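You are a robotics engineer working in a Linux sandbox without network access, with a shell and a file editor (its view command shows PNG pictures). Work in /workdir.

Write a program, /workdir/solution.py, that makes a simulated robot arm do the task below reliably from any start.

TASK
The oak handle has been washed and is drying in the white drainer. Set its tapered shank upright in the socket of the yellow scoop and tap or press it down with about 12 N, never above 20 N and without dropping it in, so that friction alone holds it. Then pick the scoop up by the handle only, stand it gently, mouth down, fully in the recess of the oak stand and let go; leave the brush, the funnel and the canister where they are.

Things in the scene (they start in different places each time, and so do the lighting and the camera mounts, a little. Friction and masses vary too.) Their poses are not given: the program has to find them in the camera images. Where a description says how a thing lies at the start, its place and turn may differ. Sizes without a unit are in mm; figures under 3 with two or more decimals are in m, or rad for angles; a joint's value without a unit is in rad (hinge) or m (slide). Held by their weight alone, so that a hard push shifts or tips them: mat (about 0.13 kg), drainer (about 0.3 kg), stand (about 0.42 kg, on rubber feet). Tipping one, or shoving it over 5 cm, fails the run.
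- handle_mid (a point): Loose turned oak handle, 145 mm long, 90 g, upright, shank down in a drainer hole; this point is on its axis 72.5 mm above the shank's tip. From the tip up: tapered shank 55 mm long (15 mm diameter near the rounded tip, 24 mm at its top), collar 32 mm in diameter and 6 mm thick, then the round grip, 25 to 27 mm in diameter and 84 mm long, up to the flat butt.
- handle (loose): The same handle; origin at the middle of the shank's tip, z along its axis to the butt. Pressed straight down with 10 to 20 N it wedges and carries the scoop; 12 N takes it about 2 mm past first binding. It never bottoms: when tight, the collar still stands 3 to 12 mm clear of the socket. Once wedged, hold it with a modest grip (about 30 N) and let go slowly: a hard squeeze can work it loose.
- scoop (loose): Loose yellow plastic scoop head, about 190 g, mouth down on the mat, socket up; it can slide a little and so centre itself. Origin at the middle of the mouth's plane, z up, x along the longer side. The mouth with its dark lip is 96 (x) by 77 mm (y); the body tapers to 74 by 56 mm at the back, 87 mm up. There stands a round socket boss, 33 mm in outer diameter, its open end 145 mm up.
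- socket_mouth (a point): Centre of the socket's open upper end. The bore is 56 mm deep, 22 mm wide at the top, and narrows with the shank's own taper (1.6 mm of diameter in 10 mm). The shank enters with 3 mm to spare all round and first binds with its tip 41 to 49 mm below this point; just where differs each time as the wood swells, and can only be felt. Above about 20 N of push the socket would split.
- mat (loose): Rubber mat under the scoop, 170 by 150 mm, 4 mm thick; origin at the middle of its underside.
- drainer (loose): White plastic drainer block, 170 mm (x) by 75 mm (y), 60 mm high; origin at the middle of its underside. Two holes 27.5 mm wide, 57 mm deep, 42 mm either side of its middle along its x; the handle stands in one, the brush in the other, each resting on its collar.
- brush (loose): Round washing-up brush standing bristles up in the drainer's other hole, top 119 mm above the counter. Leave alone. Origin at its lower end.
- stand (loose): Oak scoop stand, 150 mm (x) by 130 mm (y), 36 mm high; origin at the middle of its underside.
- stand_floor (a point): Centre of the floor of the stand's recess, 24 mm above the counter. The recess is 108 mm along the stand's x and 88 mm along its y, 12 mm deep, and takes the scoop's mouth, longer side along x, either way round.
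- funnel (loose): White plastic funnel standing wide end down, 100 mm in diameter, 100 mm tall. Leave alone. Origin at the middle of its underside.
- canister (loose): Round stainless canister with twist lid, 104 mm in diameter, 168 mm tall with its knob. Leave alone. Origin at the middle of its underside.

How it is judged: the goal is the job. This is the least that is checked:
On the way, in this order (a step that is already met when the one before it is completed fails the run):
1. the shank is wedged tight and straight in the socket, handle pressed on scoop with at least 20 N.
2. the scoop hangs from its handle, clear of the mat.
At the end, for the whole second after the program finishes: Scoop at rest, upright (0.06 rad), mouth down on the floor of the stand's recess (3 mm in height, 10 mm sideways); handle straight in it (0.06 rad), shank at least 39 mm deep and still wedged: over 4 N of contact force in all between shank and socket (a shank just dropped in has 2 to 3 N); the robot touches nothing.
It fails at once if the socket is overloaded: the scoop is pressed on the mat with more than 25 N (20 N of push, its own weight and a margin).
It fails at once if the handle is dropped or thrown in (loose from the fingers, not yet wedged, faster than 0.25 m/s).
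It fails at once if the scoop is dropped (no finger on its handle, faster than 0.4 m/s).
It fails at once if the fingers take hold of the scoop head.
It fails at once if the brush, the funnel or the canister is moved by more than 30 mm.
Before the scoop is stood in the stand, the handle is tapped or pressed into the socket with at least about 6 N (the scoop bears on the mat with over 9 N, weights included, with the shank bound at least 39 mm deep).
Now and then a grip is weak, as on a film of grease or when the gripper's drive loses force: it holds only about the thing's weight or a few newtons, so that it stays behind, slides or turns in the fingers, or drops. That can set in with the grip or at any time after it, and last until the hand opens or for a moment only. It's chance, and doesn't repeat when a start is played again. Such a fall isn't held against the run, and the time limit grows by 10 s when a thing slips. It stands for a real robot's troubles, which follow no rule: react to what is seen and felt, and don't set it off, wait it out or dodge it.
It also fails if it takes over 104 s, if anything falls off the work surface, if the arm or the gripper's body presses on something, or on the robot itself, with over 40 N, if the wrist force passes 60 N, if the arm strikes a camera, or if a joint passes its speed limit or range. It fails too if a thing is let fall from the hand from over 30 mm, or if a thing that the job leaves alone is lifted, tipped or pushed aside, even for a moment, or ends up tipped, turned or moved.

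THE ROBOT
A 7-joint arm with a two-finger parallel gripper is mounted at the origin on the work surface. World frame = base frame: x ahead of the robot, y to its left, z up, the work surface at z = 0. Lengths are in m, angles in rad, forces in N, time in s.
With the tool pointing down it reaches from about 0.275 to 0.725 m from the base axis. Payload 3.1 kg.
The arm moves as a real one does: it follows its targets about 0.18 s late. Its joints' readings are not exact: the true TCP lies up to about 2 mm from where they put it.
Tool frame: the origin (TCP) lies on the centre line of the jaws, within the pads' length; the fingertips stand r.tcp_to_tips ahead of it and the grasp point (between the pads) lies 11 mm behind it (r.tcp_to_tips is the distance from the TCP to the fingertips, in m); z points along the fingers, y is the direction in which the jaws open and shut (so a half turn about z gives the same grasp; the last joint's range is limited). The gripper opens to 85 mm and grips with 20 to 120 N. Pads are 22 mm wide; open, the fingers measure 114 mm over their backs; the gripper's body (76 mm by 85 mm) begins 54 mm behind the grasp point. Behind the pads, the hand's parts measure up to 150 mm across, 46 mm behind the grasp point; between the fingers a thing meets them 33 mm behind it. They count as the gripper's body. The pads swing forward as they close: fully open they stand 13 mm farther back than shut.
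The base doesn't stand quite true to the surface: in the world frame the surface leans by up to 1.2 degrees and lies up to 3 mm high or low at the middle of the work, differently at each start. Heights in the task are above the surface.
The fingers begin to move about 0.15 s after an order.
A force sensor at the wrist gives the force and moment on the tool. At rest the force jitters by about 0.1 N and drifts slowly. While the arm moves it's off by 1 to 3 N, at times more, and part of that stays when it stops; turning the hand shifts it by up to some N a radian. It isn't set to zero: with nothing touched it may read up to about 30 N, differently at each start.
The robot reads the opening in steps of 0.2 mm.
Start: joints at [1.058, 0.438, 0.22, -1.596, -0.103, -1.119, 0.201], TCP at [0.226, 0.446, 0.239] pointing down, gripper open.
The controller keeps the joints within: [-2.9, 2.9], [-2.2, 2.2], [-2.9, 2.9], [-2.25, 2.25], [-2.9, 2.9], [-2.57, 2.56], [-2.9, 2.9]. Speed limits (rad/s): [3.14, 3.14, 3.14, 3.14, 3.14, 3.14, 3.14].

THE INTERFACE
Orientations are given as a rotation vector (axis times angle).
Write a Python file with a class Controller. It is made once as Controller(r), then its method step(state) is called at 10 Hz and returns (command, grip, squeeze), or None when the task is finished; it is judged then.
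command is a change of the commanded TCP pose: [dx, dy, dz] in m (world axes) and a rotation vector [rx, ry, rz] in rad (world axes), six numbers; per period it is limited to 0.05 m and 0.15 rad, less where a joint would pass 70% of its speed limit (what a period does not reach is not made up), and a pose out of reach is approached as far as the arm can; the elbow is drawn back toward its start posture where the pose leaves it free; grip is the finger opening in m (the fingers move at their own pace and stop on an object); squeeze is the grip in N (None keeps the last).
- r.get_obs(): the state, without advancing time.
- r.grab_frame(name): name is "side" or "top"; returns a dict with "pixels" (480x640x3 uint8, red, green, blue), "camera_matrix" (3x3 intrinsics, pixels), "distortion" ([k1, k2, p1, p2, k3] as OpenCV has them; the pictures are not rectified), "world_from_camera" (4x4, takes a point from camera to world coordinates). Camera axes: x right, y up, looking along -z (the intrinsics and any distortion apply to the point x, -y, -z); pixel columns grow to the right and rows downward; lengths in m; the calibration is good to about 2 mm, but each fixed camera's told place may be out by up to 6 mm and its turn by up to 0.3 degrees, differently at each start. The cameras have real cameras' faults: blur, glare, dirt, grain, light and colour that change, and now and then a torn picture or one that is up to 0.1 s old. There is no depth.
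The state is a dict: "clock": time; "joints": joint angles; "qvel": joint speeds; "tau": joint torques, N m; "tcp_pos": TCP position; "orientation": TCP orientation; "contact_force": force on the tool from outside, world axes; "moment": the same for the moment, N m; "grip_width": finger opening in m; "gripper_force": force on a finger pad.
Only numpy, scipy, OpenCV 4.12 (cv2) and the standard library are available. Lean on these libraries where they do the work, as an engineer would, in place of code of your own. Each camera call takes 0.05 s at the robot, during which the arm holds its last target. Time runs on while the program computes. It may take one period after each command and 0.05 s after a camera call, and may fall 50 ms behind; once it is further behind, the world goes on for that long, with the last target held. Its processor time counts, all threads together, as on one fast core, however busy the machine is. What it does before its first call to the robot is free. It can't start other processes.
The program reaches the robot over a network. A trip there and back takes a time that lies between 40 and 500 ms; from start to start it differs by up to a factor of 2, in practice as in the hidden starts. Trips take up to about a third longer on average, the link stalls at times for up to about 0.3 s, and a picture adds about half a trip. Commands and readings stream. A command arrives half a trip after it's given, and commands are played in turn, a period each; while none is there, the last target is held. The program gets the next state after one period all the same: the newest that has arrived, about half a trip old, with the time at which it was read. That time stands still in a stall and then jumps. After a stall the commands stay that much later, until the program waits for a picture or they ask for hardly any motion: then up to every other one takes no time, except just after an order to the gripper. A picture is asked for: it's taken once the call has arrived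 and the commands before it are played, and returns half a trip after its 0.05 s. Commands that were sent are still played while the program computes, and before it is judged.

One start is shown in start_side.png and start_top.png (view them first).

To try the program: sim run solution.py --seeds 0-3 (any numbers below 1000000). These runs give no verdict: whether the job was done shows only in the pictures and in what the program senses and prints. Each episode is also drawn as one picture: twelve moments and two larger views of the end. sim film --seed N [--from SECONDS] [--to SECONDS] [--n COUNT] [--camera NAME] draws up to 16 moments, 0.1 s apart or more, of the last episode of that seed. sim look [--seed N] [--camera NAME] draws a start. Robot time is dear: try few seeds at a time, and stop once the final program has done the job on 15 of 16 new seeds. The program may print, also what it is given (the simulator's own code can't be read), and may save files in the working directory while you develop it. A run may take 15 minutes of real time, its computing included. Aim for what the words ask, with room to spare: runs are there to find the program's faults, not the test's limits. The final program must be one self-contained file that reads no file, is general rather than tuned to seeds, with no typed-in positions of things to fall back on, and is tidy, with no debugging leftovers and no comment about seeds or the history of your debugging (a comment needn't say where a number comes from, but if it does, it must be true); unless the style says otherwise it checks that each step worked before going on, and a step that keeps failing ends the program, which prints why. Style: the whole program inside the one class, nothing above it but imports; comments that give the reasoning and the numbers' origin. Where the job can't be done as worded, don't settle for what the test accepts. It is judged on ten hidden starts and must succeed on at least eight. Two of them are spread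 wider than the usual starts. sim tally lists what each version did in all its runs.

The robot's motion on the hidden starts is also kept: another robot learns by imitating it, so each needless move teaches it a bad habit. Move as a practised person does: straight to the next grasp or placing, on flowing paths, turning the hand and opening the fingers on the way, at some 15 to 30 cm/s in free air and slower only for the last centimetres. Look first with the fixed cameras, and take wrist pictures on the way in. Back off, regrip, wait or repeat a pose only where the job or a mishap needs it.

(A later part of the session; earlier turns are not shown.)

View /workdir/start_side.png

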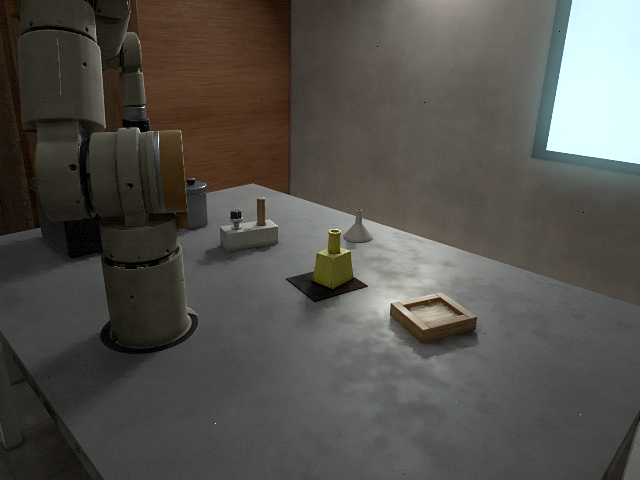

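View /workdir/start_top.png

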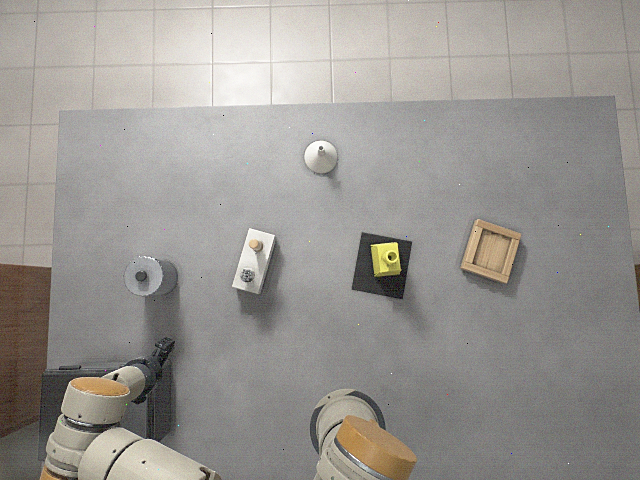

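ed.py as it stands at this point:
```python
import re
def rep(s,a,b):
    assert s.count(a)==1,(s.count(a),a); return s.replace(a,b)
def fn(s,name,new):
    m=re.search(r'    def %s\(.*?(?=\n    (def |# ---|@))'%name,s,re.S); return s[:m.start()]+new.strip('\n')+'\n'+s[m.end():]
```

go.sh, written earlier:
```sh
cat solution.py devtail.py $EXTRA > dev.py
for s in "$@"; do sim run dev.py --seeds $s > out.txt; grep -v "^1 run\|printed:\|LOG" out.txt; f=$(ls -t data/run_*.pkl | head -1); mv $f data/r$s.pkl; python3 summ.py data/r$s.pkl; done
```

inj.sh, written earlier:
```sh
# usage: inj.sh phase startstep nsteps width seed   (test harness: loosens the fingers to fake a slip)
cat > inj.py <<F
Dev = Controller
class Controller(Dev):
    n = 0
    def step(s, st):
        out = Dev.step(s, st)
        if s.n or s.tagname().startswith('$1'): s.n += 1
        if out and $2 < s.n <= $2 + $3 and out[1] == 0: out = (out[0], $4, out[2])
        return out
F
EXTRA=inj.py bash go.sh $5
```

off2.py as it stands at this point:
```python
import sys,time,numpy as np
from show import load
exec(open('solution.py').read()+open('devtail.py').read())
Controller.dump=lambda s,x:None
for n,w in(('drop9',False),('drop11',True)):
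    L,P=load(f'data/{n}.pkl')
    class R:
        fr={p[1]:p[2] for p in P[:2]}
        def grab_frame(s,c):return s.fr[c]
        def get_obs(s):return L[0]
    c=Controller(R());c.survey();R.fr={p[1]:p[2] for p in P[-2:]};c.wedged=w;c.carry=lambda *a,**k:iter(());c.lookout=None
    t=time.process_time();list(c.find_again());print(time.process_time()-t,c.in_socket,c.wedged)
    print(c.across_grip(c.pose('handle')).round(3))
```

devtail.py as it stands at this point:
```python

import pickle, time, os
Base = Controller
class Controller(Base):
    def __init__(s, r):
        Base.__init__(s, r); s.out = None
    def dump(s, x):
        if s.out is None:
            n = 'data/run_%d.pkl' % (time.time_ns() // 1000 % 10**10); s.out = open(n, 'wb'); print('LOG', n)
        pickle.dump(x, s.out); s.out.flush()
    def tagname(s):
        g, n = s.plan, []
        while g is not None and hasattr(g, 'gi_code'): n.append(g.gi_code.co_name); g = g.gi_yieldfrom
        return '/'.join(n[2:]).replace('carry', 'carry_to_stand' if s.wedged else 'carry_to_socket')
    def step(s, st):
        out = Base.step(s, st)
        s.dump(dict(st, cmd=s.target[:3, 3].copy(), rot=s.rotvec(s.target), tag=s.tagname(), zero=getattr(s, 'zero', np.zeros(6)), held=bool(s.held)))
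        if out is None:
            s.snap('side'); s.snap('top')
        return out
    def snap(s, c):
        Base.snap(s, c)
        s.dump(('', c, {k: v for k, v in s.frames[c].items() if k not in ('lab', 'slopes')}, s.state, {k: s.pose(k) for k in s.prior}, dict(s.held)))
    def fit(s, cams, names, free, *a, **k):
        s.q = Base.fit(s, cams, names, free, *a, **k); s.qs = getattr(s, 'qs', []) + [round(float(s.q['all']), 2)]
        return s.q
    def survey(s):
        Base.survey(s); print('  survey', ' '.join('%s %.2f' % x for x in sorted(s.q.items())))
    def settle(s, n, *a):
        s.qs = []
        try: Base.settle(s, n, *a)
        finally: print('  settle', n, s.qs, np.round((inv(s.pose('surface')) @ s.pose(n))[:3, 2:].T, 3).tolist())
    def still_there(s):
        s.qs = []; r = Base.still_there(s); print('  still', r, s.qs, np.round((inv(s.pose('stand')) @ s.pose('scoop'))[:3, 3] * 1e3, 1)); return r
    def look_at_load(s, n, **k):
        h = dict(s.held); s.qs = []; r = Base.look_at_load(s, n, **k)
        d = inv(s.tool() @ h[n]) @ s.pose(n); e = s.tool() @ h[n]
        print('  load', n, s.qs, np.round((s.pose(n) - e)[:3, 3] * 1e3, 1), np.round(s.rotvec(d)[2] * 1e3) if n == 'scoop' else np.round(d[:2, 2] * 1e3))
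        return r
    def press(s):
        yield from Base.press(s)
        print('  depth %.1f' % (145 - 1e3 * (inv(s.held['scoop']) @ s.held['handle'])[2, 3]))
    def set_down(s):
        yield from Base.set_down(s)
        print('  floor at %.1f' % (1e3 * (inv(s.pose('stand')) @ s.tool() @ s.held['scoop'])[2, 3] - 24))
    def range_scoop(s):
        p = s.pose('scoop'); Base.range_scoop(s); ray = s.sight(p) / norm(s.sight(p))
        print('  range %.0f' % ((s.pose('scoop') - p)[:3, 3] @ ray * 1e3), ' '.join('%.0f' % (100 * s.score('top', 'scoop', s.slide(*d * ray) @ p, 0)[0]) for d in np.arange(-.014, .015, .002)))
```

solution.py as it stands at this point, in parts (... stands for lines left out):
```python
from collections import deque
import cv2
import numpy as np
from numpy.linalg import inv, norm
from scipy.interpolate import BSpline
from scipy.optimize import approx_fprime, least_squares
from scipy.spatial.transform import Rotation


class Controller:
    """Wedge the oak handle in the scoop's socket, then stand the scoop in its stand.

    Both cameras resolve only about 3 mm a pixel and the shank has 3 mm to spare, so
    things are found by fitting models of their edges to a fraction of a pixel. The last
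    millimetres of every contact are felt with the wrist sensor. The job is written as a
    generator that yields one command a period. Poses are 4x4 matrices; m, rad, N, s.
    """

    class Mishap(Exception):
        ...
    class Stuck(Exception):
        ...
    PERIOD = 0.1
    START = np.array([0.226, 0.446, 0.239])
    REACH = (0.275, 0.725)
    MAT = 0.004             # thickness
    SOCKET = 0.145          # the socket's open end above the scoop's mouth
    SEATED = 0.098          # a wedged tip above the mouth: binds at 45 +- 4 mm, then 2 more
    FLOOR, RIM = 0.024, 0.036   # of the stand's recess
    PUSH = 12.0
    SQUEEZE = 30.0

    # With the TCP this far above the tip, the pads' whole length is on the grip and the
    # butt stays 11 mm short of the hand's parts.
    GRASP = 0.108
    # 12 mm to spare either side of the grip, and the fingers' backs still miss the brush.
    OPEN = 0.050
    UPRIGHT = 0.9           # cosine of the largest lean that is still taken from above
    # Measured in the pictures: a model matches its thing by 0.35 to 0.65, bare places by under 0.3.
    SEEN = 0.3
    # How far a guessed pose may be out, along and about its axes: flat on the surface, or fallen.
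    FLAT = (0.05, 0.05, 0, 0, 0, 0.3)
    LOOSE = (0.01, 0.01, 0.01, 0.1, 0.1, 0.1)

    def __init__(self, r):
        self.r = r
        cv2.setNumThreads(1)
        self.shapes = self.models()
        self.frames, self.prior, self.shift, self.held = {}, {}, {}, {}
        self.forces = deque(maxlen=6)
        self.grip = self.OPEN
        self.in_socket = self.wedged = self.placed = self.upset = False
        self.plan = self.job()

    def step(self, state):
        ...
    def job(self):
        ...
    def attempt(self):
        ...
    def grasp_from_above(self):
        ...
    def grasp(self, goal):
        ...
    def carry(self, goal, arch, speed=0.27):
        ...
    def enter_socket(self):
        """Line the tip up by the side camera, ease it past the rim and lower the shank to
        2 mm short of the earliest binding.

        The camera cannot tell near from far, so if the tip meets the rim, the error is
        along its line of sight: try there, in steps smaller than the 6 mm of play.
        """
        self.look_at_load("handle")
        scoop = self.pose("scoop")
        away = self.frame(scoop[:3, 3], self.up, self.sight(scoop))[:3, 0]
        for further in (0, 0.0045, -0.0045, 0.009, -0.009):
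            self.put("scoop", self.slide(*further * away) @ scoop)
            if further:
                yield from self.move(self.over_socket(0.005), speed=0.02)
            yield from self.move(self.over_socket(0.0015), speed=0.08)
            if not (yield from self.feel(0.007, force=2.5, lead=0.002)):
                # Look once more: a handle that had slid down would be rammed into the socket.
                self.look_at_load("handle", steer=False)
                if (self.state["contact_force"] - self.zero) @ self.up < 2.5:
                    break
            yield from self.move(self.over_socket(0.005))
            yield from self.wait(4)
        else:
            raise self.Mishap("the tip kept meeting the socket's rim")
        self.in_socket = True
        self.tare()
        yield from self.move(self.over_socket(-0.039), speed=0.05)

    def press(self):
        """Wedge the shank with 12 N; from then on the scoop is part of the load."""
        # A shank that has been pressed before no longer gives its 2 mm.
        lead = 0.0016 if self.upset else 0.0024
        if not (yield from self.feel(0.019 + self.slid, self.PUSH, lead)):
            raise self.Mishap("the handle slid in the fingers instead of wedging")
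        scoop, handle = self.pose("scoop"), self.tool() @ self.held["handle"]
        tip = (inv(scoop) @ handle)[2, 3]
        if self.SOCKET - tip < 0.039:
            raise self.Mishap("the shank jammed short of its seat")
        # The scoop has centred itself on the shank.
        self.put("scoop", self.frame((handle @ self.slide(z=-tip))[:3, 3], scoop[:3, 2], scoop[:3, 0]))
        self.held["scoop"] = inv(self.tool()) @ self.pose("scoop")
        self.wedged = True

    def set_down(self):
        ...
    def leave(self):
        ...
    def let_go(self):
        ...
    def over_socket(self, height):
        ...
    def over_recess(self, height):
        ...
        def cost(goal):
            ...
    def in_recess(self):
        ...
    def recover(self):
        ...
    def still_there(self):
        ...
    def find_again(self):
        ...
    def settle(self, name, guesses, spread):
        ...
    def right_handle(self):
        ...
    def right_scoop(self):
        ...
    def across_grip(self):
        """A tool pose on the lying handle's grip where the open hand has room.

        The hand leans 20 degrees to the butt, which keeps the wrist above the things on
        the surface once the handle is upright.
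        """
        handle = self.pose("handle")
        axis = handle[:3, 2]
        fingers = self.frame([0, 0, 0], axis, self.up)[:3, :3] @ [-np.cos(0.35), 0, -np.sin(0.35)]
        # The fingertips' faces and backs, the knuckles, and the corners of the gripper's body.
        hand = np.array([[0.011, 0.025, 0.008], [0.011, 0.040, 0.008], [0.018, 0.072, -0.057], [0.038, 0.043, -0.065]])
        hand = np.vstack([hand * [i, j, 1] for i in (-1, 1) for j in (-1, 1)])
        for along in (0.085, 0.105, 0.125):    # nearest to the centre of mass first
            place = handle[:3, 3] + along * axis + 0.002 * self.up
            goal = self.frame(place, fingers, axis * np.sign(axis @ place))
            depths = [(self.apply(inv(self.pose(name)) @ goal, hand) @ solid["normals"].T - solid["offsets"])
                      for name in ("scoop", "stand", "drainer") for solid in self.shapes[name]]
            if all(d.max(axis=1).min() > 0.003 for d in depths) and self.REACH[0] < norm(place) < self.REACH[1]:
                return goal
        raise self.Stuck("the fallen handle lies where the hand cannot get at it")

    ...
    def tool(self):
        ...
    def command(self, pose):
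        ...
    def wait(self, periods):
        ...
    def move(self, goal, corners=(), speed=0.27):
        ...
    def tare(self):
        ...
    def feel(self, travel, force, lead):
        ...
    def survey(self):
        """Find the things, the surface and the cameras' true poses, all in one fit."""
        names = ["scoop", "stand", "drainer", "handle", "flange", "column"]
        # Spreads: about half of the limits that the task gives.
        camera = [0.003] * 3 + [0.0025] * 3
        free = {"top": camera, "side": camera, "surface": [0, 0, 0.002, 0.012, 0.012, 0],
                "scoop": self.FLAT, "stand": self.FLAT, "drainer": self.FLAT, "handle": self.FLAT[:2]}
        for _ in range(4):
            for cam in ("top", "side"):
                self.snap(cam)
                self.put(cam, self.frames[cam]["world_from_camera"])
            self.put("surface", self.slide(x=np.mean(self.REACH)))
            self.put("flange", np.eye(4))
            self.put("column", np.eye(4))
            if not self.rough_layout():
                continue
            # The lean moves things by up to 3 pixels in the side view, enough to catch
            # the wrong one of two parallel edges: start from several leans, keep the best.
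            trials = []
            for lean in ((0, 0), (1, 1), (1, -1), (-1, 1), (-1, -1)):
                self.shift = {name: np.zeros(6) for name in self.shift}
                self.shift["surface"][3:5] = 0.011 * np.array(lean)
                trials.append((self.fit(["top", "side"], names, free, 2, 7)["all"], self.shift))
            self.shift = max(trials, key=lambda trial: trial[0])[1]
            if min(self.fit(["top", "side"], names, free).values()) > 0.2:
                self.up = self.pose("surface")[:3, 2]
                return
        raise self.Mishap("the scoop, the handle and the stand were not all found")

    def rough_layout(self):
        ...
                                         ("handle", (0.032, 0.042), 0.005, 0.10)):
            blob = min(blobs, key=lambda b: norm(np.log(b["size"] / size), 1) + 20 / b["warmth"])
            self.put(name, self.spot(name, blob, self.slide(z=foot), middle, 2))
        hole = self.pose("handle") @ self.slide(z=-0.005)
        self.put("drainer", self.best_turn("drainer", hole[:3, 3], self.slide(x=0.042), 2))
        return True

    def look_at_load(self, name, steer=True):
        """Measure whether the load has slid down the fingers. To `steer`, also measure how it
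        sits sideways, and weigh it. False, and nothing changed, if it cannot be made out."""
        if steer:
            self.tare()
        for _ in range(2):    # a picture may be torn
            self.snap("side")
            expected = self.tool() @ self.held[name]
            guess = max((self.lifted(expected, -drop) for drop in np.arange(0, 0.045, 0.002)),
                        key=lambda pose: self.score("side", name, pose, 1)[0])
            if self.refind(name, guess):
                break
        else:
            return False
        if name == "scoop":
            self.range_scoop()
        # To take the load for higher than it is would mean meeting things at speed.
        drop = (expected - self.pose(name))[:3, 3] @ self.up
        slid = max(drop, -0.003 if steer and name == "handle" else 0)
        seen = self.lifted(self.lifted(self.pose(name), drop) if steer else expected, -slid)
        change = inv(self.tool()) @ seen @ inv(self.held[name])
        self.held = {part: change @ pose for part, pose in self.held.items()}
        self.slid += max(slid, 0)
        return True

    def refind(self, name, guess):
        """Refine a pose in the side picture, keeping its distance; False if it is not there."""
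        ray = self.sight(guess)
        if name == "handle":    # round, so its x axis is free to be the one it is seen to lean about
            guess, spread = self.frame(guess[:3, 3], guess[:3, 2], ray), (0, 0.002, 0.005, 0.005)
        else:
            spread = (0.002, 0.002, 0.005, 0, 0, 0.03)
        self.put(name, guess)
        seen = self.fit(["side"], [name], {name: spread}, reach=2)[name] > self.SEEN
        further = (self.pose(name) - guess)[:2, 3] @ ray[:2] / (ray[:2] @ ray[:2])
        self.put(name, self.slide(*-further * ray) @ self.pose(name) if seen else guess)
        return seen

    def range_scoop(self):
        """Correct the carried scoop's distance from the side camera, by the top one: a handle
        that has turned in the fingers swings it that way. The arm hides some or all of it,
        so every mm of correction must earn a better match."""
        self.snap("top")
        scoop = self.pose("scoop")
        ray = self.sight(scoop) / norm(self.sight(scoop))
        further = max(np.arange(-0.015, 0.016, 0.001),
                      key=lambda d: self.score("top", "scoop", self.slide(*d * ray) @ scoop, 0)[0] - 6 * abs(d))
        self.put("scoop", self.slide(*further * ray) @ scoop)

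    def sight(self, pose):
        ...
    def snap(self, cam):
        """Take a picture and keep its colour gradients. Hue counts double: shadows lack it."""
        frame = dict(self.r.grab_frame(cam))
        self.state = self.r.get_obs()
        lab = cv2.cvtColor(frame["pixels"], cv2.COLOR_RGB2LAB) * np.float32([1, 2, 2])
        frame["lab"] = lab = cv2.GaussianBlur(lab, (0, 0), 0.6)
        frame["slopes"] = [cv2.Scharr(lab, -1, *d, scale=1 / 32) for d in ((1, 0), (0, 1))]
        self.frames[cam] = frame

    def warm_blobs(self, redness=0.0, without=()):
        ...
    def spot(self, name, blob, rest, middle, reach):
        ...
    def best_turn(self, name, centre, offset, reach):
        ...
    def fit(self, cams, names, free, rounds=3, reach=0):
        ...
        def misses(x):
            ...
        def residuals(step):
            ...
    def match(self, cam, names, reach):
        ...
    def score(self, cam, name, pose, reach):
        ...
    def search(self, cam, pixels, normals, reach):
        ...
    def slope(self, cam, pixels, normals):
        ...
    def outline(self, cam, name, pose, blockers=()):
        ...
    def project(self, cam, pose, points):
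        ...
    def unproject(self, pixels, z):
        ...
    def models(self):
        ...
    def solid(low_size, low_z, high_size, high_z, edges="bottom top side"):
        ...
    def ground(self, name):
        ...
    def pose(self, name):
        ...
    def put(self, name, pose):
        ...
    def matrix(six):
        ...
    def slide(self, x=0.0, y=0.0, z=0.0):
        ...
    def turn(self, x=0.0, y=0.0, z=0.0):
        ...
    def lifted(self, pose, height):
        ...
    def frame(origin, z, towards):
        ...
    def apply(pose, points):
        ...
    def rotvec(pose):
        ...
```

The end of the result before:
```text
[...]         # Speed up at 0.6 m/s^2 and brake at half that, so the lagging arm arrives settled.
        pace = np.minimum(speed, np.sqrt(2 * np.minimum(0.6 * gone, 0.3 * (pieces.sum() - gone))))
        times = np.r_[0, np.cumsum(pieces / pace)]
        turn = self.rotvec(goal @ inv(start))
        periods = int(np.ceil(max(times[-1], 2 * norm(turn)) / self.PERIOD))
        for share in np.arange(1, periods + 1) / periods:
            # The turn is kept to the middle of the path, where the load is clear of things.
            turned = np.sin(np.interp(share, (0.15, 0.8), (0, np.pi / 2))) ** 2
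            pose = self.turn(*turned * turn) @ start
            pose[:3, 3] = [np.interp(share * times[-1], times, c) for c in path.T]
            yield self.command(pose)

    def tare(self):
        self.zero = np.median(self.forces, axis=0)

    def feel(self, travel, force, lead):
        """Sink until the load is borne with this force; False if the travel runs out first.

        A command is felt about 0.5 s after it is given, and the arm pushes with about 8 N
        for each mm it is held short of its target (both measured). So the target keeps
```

```bash
cd /workdir; python3 - <<'E'
from ed import *
s=open('solution.py').read()
s=fn(s,'look_at_load','''
    def look_at_load(self, name, steer=True):
        """Measure whether the load has slid down the fingers. To `steer`, also measure how it
        sits sideways, and weigh it. If it cannot be made out, the grasp's geometry stands: False."""
        if steer:
            self.tare()
        rested = self.pose(name)
        for _ in range(2):    # a picture may be torn
            self.snap("side")
            expected = self.tool() @ self.held[name]
            guess = max((self.lifted(expected, -drop) for drop in np.arange(0, 0.045, 0.002)),
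                        key=lambda pose: self.score("side", name, pose, 1)[0])
            visible = self.refind(name, guess)
            if visible:
                break
        seen = self.pose(name)
        self.put(name, rested)    # where to look first if it slips
        if not visible:
            return False
        if name == "scoop":
            seen = self.ranged(seen)
        # To take the load for much higher than it is would mean meeting things at speed; but
        # the handle is gripped on the move, which leaves its height uncertain by 3 mm.
        drop = (expected - seen)[:3, 3] @ self.up
        slid = max(drop, -0.003 if steer and name == "handle" else 0)
        seen = self.lifted(self.lifted(seen, drop) if steer else expected, -slid)
        change = inv(self.tool()) @ seen @ inv(self.held[name])
        self.held = {part: change @ pose for part, pose in self.held.items()}
        self.slid += max(slid, 0)
        return True
''')
s=fn(s,'range_scoop','''
    def ranged(self, scoop):
        """The carried scoop's pose with its distance from the side camera corrected by the top
        one: a handle that has turned in the fingers swings it that way. The arm hides some or
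        all of it from above, so every mm of correction must earn a better match."""
        self.snap("top")
        ray = self.sight(scoop) / norm(self.sight(scoop))
        further = max(np.linspace(-0.015, 0.015, 31), key=lambda d: (
            self.score("top", "scoop", self.slide(*d * ray) @ scoop, 0)[0] - 6 * abs(d)))
        return self.slide(*further * ray) @ scoop
''')
s=rep(s,"butt stays 11 mm","butt stays 7 mm");s=rep(s,"about 3 mm a pixel","2 to 3 mm a pixel")
s=rep(s,'''        # The scoop has centred itself on the shank.
''','''        if self.slid > 0.015:
            raise self.Mishap("the handle has slid too far down the fingers to carry the scoop")
        # The scoop has centred itself on the shank.
''')
s=rep(s,'''        lab = cv2.cvtColor(frame["pixels"], cv2''','''        pixels = cv2.undistort(frame["pixels"], frame["camera_matrix"], frame["distortion"])
        lab = cv2.cvtColor(pixels, cv2''')
s=rep(s,'''        self.frames, self.prior, self.shift, self.held = {}, {}, {}, {}
        self.forces = deque(maxlen=6)
        self.grip = self.OPEN
        self.in_socket = self.wedged = self.placed = self.upset = False
''','''        self.frames = {}                    # each camera's latest picture
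        self.prior, self.shift = {}, {}     # each pose as guessed, and what fitting added to it
        self.held = {}                      # poses, in the tool's frame, of what the hand carries
        self.slid = 0.0                     # how far the handle has slid down the fingers
        self.forces = deque(maxlen=6)
        self.grip = self.OPEN
        self.in_socket = self.wedged = self.placed = False    # how far the job has come
        self.upset = False                  # whether there has been a mishap
''')
s=rep(s,'''[0.018, 0.072, -0.057], [0.038''','''
                         [0.018, 0.072, -0.057], [0.038''').replace("], \n","],\n")
s=rep(s,"    # Measured in the pictures: a model matches its thing by 0.35 to 0.65, bare places by under 0.3.","    # Measured in the pictures: a model matches its thing by 0.35 to 0.65, and a place\n    # that the thing has left by less than 0.2.")
s=rep(s,"# Spreads: about half of the limits that the task gives.","# Cameras' and surface's spreads: about half of the limits that the task gives.")
open('solution.py','w').write(s)
d=open('devtail.py').read()
d=d[:d.index("    def range_scoop")].replace("d = inv(s.tool() @ h[n]) @ s.pose(n)","d = inv(h[n]) @ s.held[n]").replace("(s.pose(n) - e)","(s.tool() @ s.held[n] - e)")
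open('devtail.py','w').write(d)
E
awk 'length>110{print FILENAME": "FNR": "length}' solution.py; bash inj.sh enter_socket 10 4 0.03 18; bash inj.sh set_down 0 4 0.03 19; bash go.sh 23; sed -n '428,$p' solution.py
```

```text
solution.py: 357: 114
solution.py: 378: 112
seed 18: ran (32.59 s, 1.32 s of it while the program computed)
  peaks (forces smoothed over 0.04 s; joint_speed as a share of its limit): {'wrist_N': 15.13, 'joint_speed': 0.21}
      survey all 0.49 column 0.55 drainer 0.39 flange 0.78 handle 0.38 scoop 0.51 stand 0.51
      load handle [0.47] [ 0.2 -0.1  2.7] [1. 0.]
    At 9.9 s the handle slipped out of the fingers; trying again.
      still False [0.55, 0.11] [170.  399.7   4.8]
      settle stand [0.53] [[0.0, 0.0, 1.0], [-0.107, -0.349, 0.0]]
      settle scoop [0.5, 0.5, 0.27, 0.28] [[0.01, 0.007, 1.0], [0.036, 0.061, 0.005]]
      settle handle [0.49, 0.21] [[0.006, -0.001, 1.0], [0.035, 0.06, 0.098]]
      depth 52.8
      load scoop [0.46] [ 2.2 -0.8  0.5] 32.0
      floor at 2.5
      still True [0.5, 0.47] [-1.4  2.6 23.4]
    Done: the scoop stands in the recess with its handle wedged in.
seed 18 drawn, picture: /workdir/pics/film_51_18.png
    grasp_from_above@0.0 2N, carry_to_socket@4.8 2N, enter_socket@7.4 2N [w 24.1-30.0 g 0], recover@9.9 2N, grasp_from_above@14.0 2N, press@19.2 13N, carry_to_stand@22.5 15N, set_down@25.7 5N, leave@28.6 5N
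seed 19: ran (29.13 s, 0.69 s of it while the program computed)
  peaks (forces smoothed over 0.04 s; joint_speed as a share of its limit): {'wrist_N': 21.78, 'joint_speed': 0.2}
      survey all 0.60 column 0.62 drainer 0.55 flange 0.71 handle 0.54 scoop 0.60 stand 0.63
      load handle [0.39] [-2.   2.3  3. ] [ 1. -0.]
      load handle [0.43] [-0. -0. -0.] [ 0. -0.]
      depth 46.8
      load scoop [0.52] [1.6 0.1 0.4] 21.0
    The scoop touched down too high; lifting it to look again.
      load scoop [0.52] [  0.8   0.7 -16. ] 31.0
      floor at 0.9
      still True [0.54, 0.64] [-0.3  0.5 25.2]
    Done: the scoop stands in the recess with its handle wedged in.
seed 19 drawn, picture: /workdir/pics/film_52_19.png
    grasp_from_above@0.0 3N, carry_to_socket@4.8 2N, enter_socket@7.6 2N, press@12.1 12N, carry_to_stand@16.0 13N, set_down@18.4 23N [w 25.1-30.0 g 0], leave@25.0 8N
seed 23: ran (30.35 s, 0.68 s of it while the program computed)
  peaks (forces smoothed over 0.04 s; joint_speed as a share of its limit): {'wrist_N': 13.66, 'joint_speed': 0.23}
      survey all 0.57 column 0.54 drainer 0.51 flange 0.72 handle 0.58 scoop 0.60 stand 0.56
      load handle [0.47] [ 0.4 -0.5  3. ] [-1. -1.]
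      load handle [0.54] [0. 0. 0.] [0. 0.]
      depth 45.0
      load scoop [0.49] [-0.2 -0.9  0.3] -25.0
      floor at 0.1
      still True [0.5, 0.44] [-1.5  0.9 25. ]
    Done: the scoop stands in the recess with its handle wedged in.
seed 23 drawn, picture: /workdir/pics/film_53_23.png
    grasp_from_above@0.0 2N, carry_to_socket@6.5 3N, enter_socket@9.5 2N, press@14.4 13N, carry_to_stand@18.1 14N, set_down@21.6 3N, leave@26.4 7N
        for each mm it is held short of its target (both measured). So the target keeps
        within `lead` of the arm's last known place, which bounds the force however late the
        readings come, and it slows to a creep as the force nears 12 N.
        """
        while travel > 0:
            borne = (np.mean(list(self.forces)[-2:], axis=0) - self.zero) @ self.up
            ahead = (self.tool() - self.target)[:3, 3] @ self.up
            if borne > force:
                # Take back what is still on its way to the arm.
                yield self.command(self.slide(*max(ahead, 0) * self.up) @ self.target)
                return True
            sink = max(0.00007, min(lead - ahead, lead / 4.5 * (1 - max(borne, 0) / self.PUSH) ** 2))
            # From 3 N to 12 N takes 2 to 3 mm; much more, and the handle is sliding.
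            travel = (min(travel, 0.005) if borne > 3 else travel) - sink
            yield self.command(self.slide(*-sink * self.up) @ self.target)
        return False

    # ------------------------------------------------------------------ looking

    def survey(self):
        """Find the things, the surface and the cameras' true poses, all in one fit."""
        names = ["scoop", "stand", "drainer", "handle", "flange", "column"]
        # Cameras' and surface's spreads: about half of the limits that the task gives.
        camera = [0.003] * 3 + [0.0025] * 3
        free = {"top": camera, "side": camera, "surface": [0, 0, 0.002, 0.012, 0.012, 0],
                "scoop": self.FLAT, "stand": self.FLAT, "drainer": self.FLAT, "handle": self.FLAT[:2]}
        for _ in range(4):
            for cam in ("top", "side"):
                self.snap(cam)
                self.put(cam, self.frames[cam]["world_from_camera"])
            self.put("surface", self.slide(x=np.mean(self.REACH)))
            self.put("flange", np.eye(4))
            self.put("column", np.eye(4))
            if not self.rough_layout():
                continue
            # The lean moves things by up to 3 pixels in the side view, enough to catch
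            # the wrong one of two parallel edges: start from several leans, keep the best.
            trials = []
            for lean in ((0, 0), (1, 1), (1, -1), (-1, 1), (-1, -1)):
                self.shift = {name: np.zeros(6) for name in self.shift}
                self.shift["surface"][3:5] = 0.011 * np.array(lean)
                trials.append((self.fit(["top", "side"], names, free, 2, 7)["all"], self.shift))
            self.shift = max(trials, key=lambda trial: trial[0])[1]
            if min(self.fit(["top", "side"], names, free).values()) > 0.2:
                self.up = self.pose("surface")[:3, 2]
                return
        raise self.Mishap("the scoop, the handle and the stand were not all found")

    def rough_layout(self):
        """Tell the three warm-coloured things apart by their size in the top picture."""
        blobs = self.warm_blobs()
        if len(blobs) < 3:
            return False
        for name, size, foot, middle in (("stand", (0.130, 0.150), 0, 0.03),
                                         ("scoop", (0.075, 0.095), self.MAT, 0.04),
                                         ("handle", (0.032, 0.042), 0.005, 0.10)):
            blob = min(blobs, key=lambda b: norm(np.log(b["size"] / size), 1) + 20 / b["warmth"])
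            self.put(name, self.spot(name, blob, self.slide(z=foot), middle, 2))
        hole = self.pose("handle") @ self.slide(z=-0.005)
        self.put("drainer", self.best_turn("drainer", hole[:3, 3], self.slide(x=0.042), 2))
        return True

    def look_at_load(self, name, steer=True):
        """Measure whether the load has slid down the fingers. To `steer`, also measure how it
        sits sideways, and weigh it. If it cannot be made out, the grasp's geometry stands: False."""
        if steer:
            self.tare()
        rested = self.pose(name)
        for _ in range(2):    # a picture may be torn
            self.snap("side")
            expected = self.tool() @ self.held[name]
            guess = max((self.lifted(expected, -drop) for drop in np.arange(0, 0.045, 0.002)),
                        key=lambda pose: self.score("side", name, pose, 1)[0])
            visible = self.refind(name, guess)
            if visible:
                break
        seen = self.pose(name)
        self.put(name, rested)    # where to look first if it slips
        if not visible:
            return False
        if name == "scoop":
            seen = self.ranged(seen)
        # To take the load for much higher than it is would mean meeting things at speed; but
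        # the handle is gripped on the move, which leaves its height uncertain by 3 mm.
        drop = (expected - seen)[:3, 3] @ self.up
        slid = max(drop, -0.003 if steer and name == "handle" else 0)
        seen = self.lifted(self.lifted(seen, drop) if steer else expected, -slid)
        change = inv(self.tool()) @ seen @ inv(self.held[name])
        self.held = {part: change @ pose for part, pose in self.held.items()}
        self.slid += max(slid, 0)
        return True

    def refind(self, name, guess):
        """Refine a pose in the side picture, keeping its distance; False if it is not there."""
        ray = self.sight(guess)
        if name == "handle":    # round, so its x axis is free to be the one it is seen to lean about
            guess, spread = self.frame(guess[:3, 3], guess[:3, 2], ray), (0, 0.002, 0.005, 0.005)
        else:
            spread = (0.002, 0.002, 0.005, 0, 0, 0.03)
        self.put(name, guess)
        seen = self.fit(["side"], [name], {name: spread}, reach=2)[name] > self.SEEN
        further = (self.pose(name) - guess)[:2, 3] @ ray[:2] / (ray[:2] @ ray[:2])
        self.put(name, self.slide(*-further * ray) @ self.pose(name) if seen else guess)
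        return seen

    def ranged(self, scoop):
        """The carried scoop's pose with its distance from the side camera corrected by the top
        one: a handle that has turned in the fingers swings it that way. The arm hides some or
        all of it from above, so every mm of correction must earn a better match."""
        self.snap("top")
        ray = self.sight(scoop) / norm(self.sight(scoop))
        further = max(np.linspace(-0.015, 0.015, 31), key=lambda d: (
            self.score("top", "scoop", self.slide(*d * ray) @ scoop, 0)[0] - 6 * abs(d)))
        return self.slide(*further * ray) @ scoop

    def sight(self, pose):
        return (pose - self.pose("side"))[:3, 3]

    def snap(self, cam):
        """Take a picture and keep its colour gradients. Hue counts double: shadows lack it."""
        frame = dict(self.r.grab_frame(cam))
        self.state = self.r.get_obs()
        pixels = cv2.undistort(frame["pixels"], frame["camera_matrix"], frame["distortion"])
        lab = cv2.cvtColor(pixels, cv2.COLOR_RGB2LAB) * np.float32([1, 2, 2])
        frame["lab"] = lab = cv2.GaussianBlur(lab, (0, 0), 0.6)
        frame["slopes"] = [cv2.Scharr(lab, -1, *d, scale=1 / 32) for d in ((1, 0), (0, 1))]
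        self.frames[cam] = frame

    def warm_blobs(self, redness=0.0, without=()):
        """Patches of the top picture, within reach, that are yellower than their surroundings.
        Red counts with the weight `redness`; the things named in `without` are masked."""
        lab = cv2.GaussianBlur(self.frames["top"]["lab"], (0, 0), 1.5)
        yellow = lab[..., 2] + redness * (lab[..., 1] - 256)
        # The opening, wider than the scoop, follows glare; the median spans the stand.
        ground = np.minimum(2.0 * cv2.medianBlur((yellow / 2).astype(np.uint8), 121),
                            cv2.morphologyEx(yellow, cv2.MORPH_OPEN, np.ones((41, 41))) + 4)
        warmth = yellow - ground
        for name in without:
            hull = cv2.convexHull(np.int32(self.outline("top", name, self.pose(name))[1].round()))
            cv2.fillConvexPoly(warmth, hull, 0)
            cv2.polylines(warmth, [hull], True, 0, thickness=7)
        _, labels, stats, _ = cv2.connectedComponentsWithStats((warmth > 12).astype(np.uint8))
        blobs = []
        for label in np.flatnonzero(stats[:, cv2.CC_STAT_AREA] > 30)[1:]:
            v, u = np.nonzero(labels == label)
            peak = np.percentile(warmth[v, u], 95)
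            pixels = np.c_[u, v][warmth[v, u] > peak / 2]
            places = self.unproject(pixels, 0.05)[:, :2].astype(np.float32)
            centre, size, _ = cv2.minAreaRect(places)
            if centre[0] > 0.15 and self.REACH[0] - 0.03 < norm(centre) < self.REACH[1] + 0.04:
                blobs.append({"pixels": pixels, "size": np.sort(size) + 1e-4, "warmth": peak})
        return blobs

    def spot(self, name, blob, rest, middle, reach):
        """A rough pose for a thing resting as `rest` does, with the point `middle` up its
        axis at the centre of the blob."""
        pivot = (rest @ self.slide(z=middle))[:3, 3]
        centre = self.unproject(blob["pixels"], pivot[2]).mean(axis=0)
        return self.best_turn(name, centre, self.slide(*-pivot) @ rest, reach)

    def best_turn(self, name, centre, offset, reach):
        """The pose, turned about the vertical at `centre` and nudged by up to `reach` pixels,
        that best matches the top picture."""
        poses = [self.matrix([*centre, 0, 0, angle]) @ offset for angle in np.radians(np.arange(0, 360, 4))]
        (_, nudge), pose = max(((self.score("top", name, pose, reach), pose) for pose in poses),
                               key=lambda pair: pair[0][0])
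        nudged = self.unproject(self.project("top", np.eye(4), centre[None]) + nudge, centre[2])[0]
        return self.slide(*nudged - centre) @ pose

    def fit(self, cams, names, free, rounds=3, reach=0):
        """Adjust poses until the models' edges lie on the pictures' edges.

        `free` gives each adjustable pose its expected spread along and about its own axes
        (0: fixed). Returns, for each thing and for "all", how well it then matches, 0 to 1.
        """
        keys = [(name, i) for name in free for i in np.flatnonzero(free[name])]
        spread = np.array([free[name][i] for name, i in keys])
        x = np.array([self.shift[name][i] for name, i in keys]) / spread

        def misses(x):
            for (name, i), value in zip(keys, x * spread):
                self.shift[name][i] = value
            return np.concatenate([((self.project(cam, self.pose(name), points) - found) * normals).sum(1)
                                   for cam, name, points, found, normals, _ in edges])

        def residuals(step):
            # Cauchy's loss on the edges alone: shadows and hidden parts must not pull.
            miss = (before + slopes @ step) / scale
            return np.r_[np.sign(miss) * scale / 0.7 * np.sqrt(weights * np.log1p(miss ** 2)), x + step]

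        for _ in range(rounds):
            edges = [edge for cam in cams for edge in self.match(cam, names, reach)]
            if not edges:
                return dict.fromkeys(["all", *names], 0.0)
            weights = np.concatenate([edge[-1] for edge in edges])
            before, slopes = misses(x), approx_fprime(x, misses, 1e-3).reshape(-1, len(x))
            step = np.zeros_like(x)
            for scale in (3.0, 0.5) if reach else (0.5,):
                step = least_squares(residuals, step, method="lm", ftol=1e-3).x
            x, reach = x + step, 0
            match = weights / (1 + (misses(x) / 0.5) ** 2)
        owners = np.concatenate([[edge[1]] * len(edge[2]) for edge in edges])
        return {"all": match.mean(), **{name: match[owners == name].mean() for name in set(owners)}}

    def match(self, cam, names, reach):
        """Pair points on the models' visible edges with the nearest strong picture edges."""
        # Of the robot's base, the top camera sees the flange well and the side one the column.
        names = [name for name in names if (cam, name) not in (("top", "column"), ("side", "flange"))]
        blockers = {"scoop", "stand", "drainer"} | ({"handle"} & set(names))
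        views = {name: self.outline(cam, name, self.pose(name), blockers) for name in names}
        views = {name: view for name, view in views.items() if len(view[0])}
        if not views:
            return
        common = self.search(cam, *(np.vstack([v[i] for v in views.values()]) for i in (1, 2)), reach)[1]
        offsets = np.arange(-2.5, 2.6, 0.25)
        for name, (points, pixels, normals) in views.items():
            if reach:
                own = 5 if name in ("flange", "column") else 1
                pixels = pixels + common + self.search(cam, pixels + common, normals, own)[1]
            lines = pixels[:, None] + offsets[:, None] * normals[:, None]
            along = normals[:, None, ::-1] * [1, -1]
            slope = norm(sum(self.slope(cam, lines + k * along, normals) for k in (-1, 0, 1)), axis=2) / 3
            left, mid, right = slope[:, :-2], slope[:, 1:-1], slope[:, 2:]
            peaks = mid * (mid > left) * (mid >= right) * np.exp(-0.5 * (offsets[1:-1] / 1.3) ** 2)
            best = np.arange(len(points)), peaks.argmax(axis=1)
            left, mid, right = left[best], mid[best], right[best]
            vertex = np.clip((right - left) / np.maximum(2 * mid - left - right, 1e-6), -1, 1) / 8
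            found = pixels + (offsets[1:-1][best[1]] + vertex)[:, None] * normals
            yield cam, name, points, found, normals, (peaks[best] > 1) * mid / (mid + 8)

    def score(self, cam, name, pose, reach):
        return self.search(cam, *self.outline(cam, name, pose)[1:], reach)

    def search(self, cam, pixels, normals, reach):
        """The score and whole-pixel nudge that put most of an outline on edges."""
        nudges = np.mgrid[-reach:reach + 1, -reach:reach + 1].reshape(2, -1).T
        slope = norm(self.slope(cam, pixels[:, None] + nudges, normals), axis=2)
        scores = (slope / (slope + 6)).mean(axis=0)
        return scores.max(), nudges[scores.argmax()]

    def slope(self, cam, pixels, normals):
        """The colour's rate of change along each normal, at that normal's row of pixels."""
        du, dv = (cv2.remap(image, np.float32(pixels), None, cv2.INTER_CUBIC)
                  for image in self.frames[cam]["slopes"])
        return du * np.float32(normals[:, None, :1]) + dv * np.float32(normals[:, None, 1:])

    def outline(self, cam, name, pose, blockers=()):
        """Points on a model's visible edges: in its own frame, as pixels, and their normals."""
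        eye = (inv(pose) @ self.pose(cam))[:3, 3]
        rows = []
        for solid in self.shapes[name]:
            facing = (solid["normals"] @ eye > solid["offsets"])[solid["faces"]].sum(axis=1)
            rows.append(solid["edges"][(facing == 1) | (facing == 2) & solid["sharp"]])
        rows = np.vstack(rows)
        if name in ("flange", "column"):    # the arm hides their far halves
            rows = rows[rows[:, :2] @ eye[:2] > -0.01 * norm(eye[:2])]
        for other in blockers:
            into = inv(self.pose(other)) @ pose
            for solid in self.shapes[other]:
                # A ray to the eye misses a convex solid if it leaves by one face's plane
                # before it has entered by all the others.
                points = self.apply(into, rows[:, :3])
                rate = (self.apply(into, eye) - points) @ solid["normals"].T
                at = (solid["offsets"] - points @ solid["normals"].T) / rate
                rows = rows[np.where(rate < 0, at, 1e-3).max(axis=1) >= np.where(rate > 0, at, 1).min(axis=1)]
        points = rows[:, :3]
        pixels = self.project(cam, pose, points)
        along = self.project(cam, pose, points + 1e-3 * rows[:, 3:]) - pixels
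        return points, pixels, along[:, ::-1] * [1, -1] / norm(along, axis=1, keepdims=True)

    def project(self, cam, pose, points):
        seen = self.apply(inv(self.pose(cam)) @ pose, points) * [1, -1, -1]
        seen = seen @ self.frames[cam]["camera_matrix"].T
        return seen[:, :2] / seen[:, 2:]

    def unproject(self, pixels, z):
        """Where the top camera's rays through these pixels reach the height z."""
        camera = self.pose("top")
        rays = np.c_[pixels, np.ones(len(pixels))] @ inv(self.frames["top"]["camera_matrix"]).T
        rays = rays * [1, -1, -1] @ camera[:3, :3].T
        return camera[:3, 3] + rays * (z - camera[2, 3]) / rays[:, 2:]

    # ------------------------------------------------------------------ models and poses

    def models(self):
        """Each thing as convex solids. Sizes are the task's, except for the robot's base and
        the scoop's yellow body above its dark lip, which were measured in the pictures."""
        solid = self.solid
        return {
            "flange": [solid(213.4, 3.9, 213.4, 4, "top")],
            "column": [solid(163, 20, 163, 195, "top side"), solid(151, 205.5, 151, 255, "bottom side")],
            "scoop": [solid((93, 72), 6, (74, 56), 87), solid(33, 87, 33, 145, "top side"),
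                      solid(22, 145, 22, 145.1, "top")],
            "stand": [solid((149, 129), 3, (149, 129), 36), solid((108, 88), 36, (108, 88), 36.1, "top")],
            "drainer": [solid((170, 75), 0, (170, 75), 60)],
            "handle": [solid(15, 2, 24, 55, "bottom side"), solid(32, 55, 32, 61, "bottom"),
                       solid(25.5, 61, 25.5, 145, "top side")],
        }

    @staticmethod
    def solid(low_size, low_z, high_size, high_z, edges="bottom top side"):
        """A frustum, round (size: diameter) or square-cornered (size: x, y), given in mm.

        Holds its face planes, and a point about every 9 mm along the wanted edges, each
        with its direction and its two faces.
        """
        if np.isscalar(low_size):
            angles = np.linspace(0, 2 * np.pi, int(max(16, 0.3 * low_size)), endpoint=False)
            ring = np.c_[np.cos(angles), np.sin(angles)] / (1 + np.cos(angles[1] / 2))
        else:
            ring = np.array([[1, 1], [-1, 1], [-1, -1], [1, -1]]) / 2
        n = len(ring)
        low = np.c_[ring * low_size, np.full(n, low_z)] / 1000
        high = np.c_[ring * high_size, np.full(n, high_z)] / 1000
        normals = np.vstack([np.cross(np.roll(low, -1, axis=0) - low, high - low), [0, 0, -1], [0, 0, 1]])
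        normals /= norm(normals, axis=1, keepdims=True)
        rows, faces = [], []
        for i in range(n):
            j = (i + 1) % n
            for kind, a, b, face in (("bottom", low[i], low[j], n), ("top", high[i], high[j], n + 1),
                                     ("side", low[j], high[j], j)):
                if kind in edges:
                    for point in np.linspace(a, b, max(3, round(norm(b - a) / 0.009) + 1))[1:-1]:
                        rows.append(np.r_[point, (b - a) / norm(b - a)])
                        faces.append((i, face))
        faces = np.array(faces)
        return {"edges": np.array(rows), "faces": faces, "normals": normals,
                "sharp": normals[faces].prod(axis=1).sum(axis=1) < 0.7,
                "offsets": (normals * np.vstack([low, low[0], high[0]])).sum(axis=1)}

    def ground(self, name):
        """The frame a pose is kept in: loose things go with the surface when it is adjusted."""
        return self.pose("surface") if name in ("scoop", "stand", "drainer", "handle") else np.eye(4)

    def pose(self, name):
        return self.ground(name) @ self.prior[name] @ self.matrix(self.shift[name])

    def put(self, name, pose):
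        self.prior[name], self.shift[name] = inv(self.ground(name)) @ pose, np.zeros(6)

    @staticmethod
    def matrix(six):
        pose = np.eye(4)
        pose[:3, :3], pose[:3, 3] = cv2.Rodrigues(np.array(six[3:], float))[0], six[:3]
        return pose

    def slide(self, x=0.0, y=0.0, z=0.0):
        return self.matrix([x, y, z, 0, 0, 0])

    def turn(self, x=0.0, y=0.0, z=0.0):
        return self.matrix([0, 0, 0, x, y, z])

    def lifted(self, pose, height):
        return self.slide(*height * self.up) @ pose

    @staticmethod
    def frame(origin, z, towards):
        """The pose with this z axis whose x axis is nearest to `towards`."""
        pose = np.eye(4)
        y = np.cross(z, towards)
        y /= norm(y)
        pose[:3] = np.c_[np.cross(y, z), y, z, origin]
        return pose

    @staticmethod
    def apply(pose, points):
        return points @ pose[:3, :3].T + pose[:3, 3]

    @staticmethod
    def rotvec(pose):
        return Rotation.from_matrix(pose[:3, :3]).as_rotvec()
```

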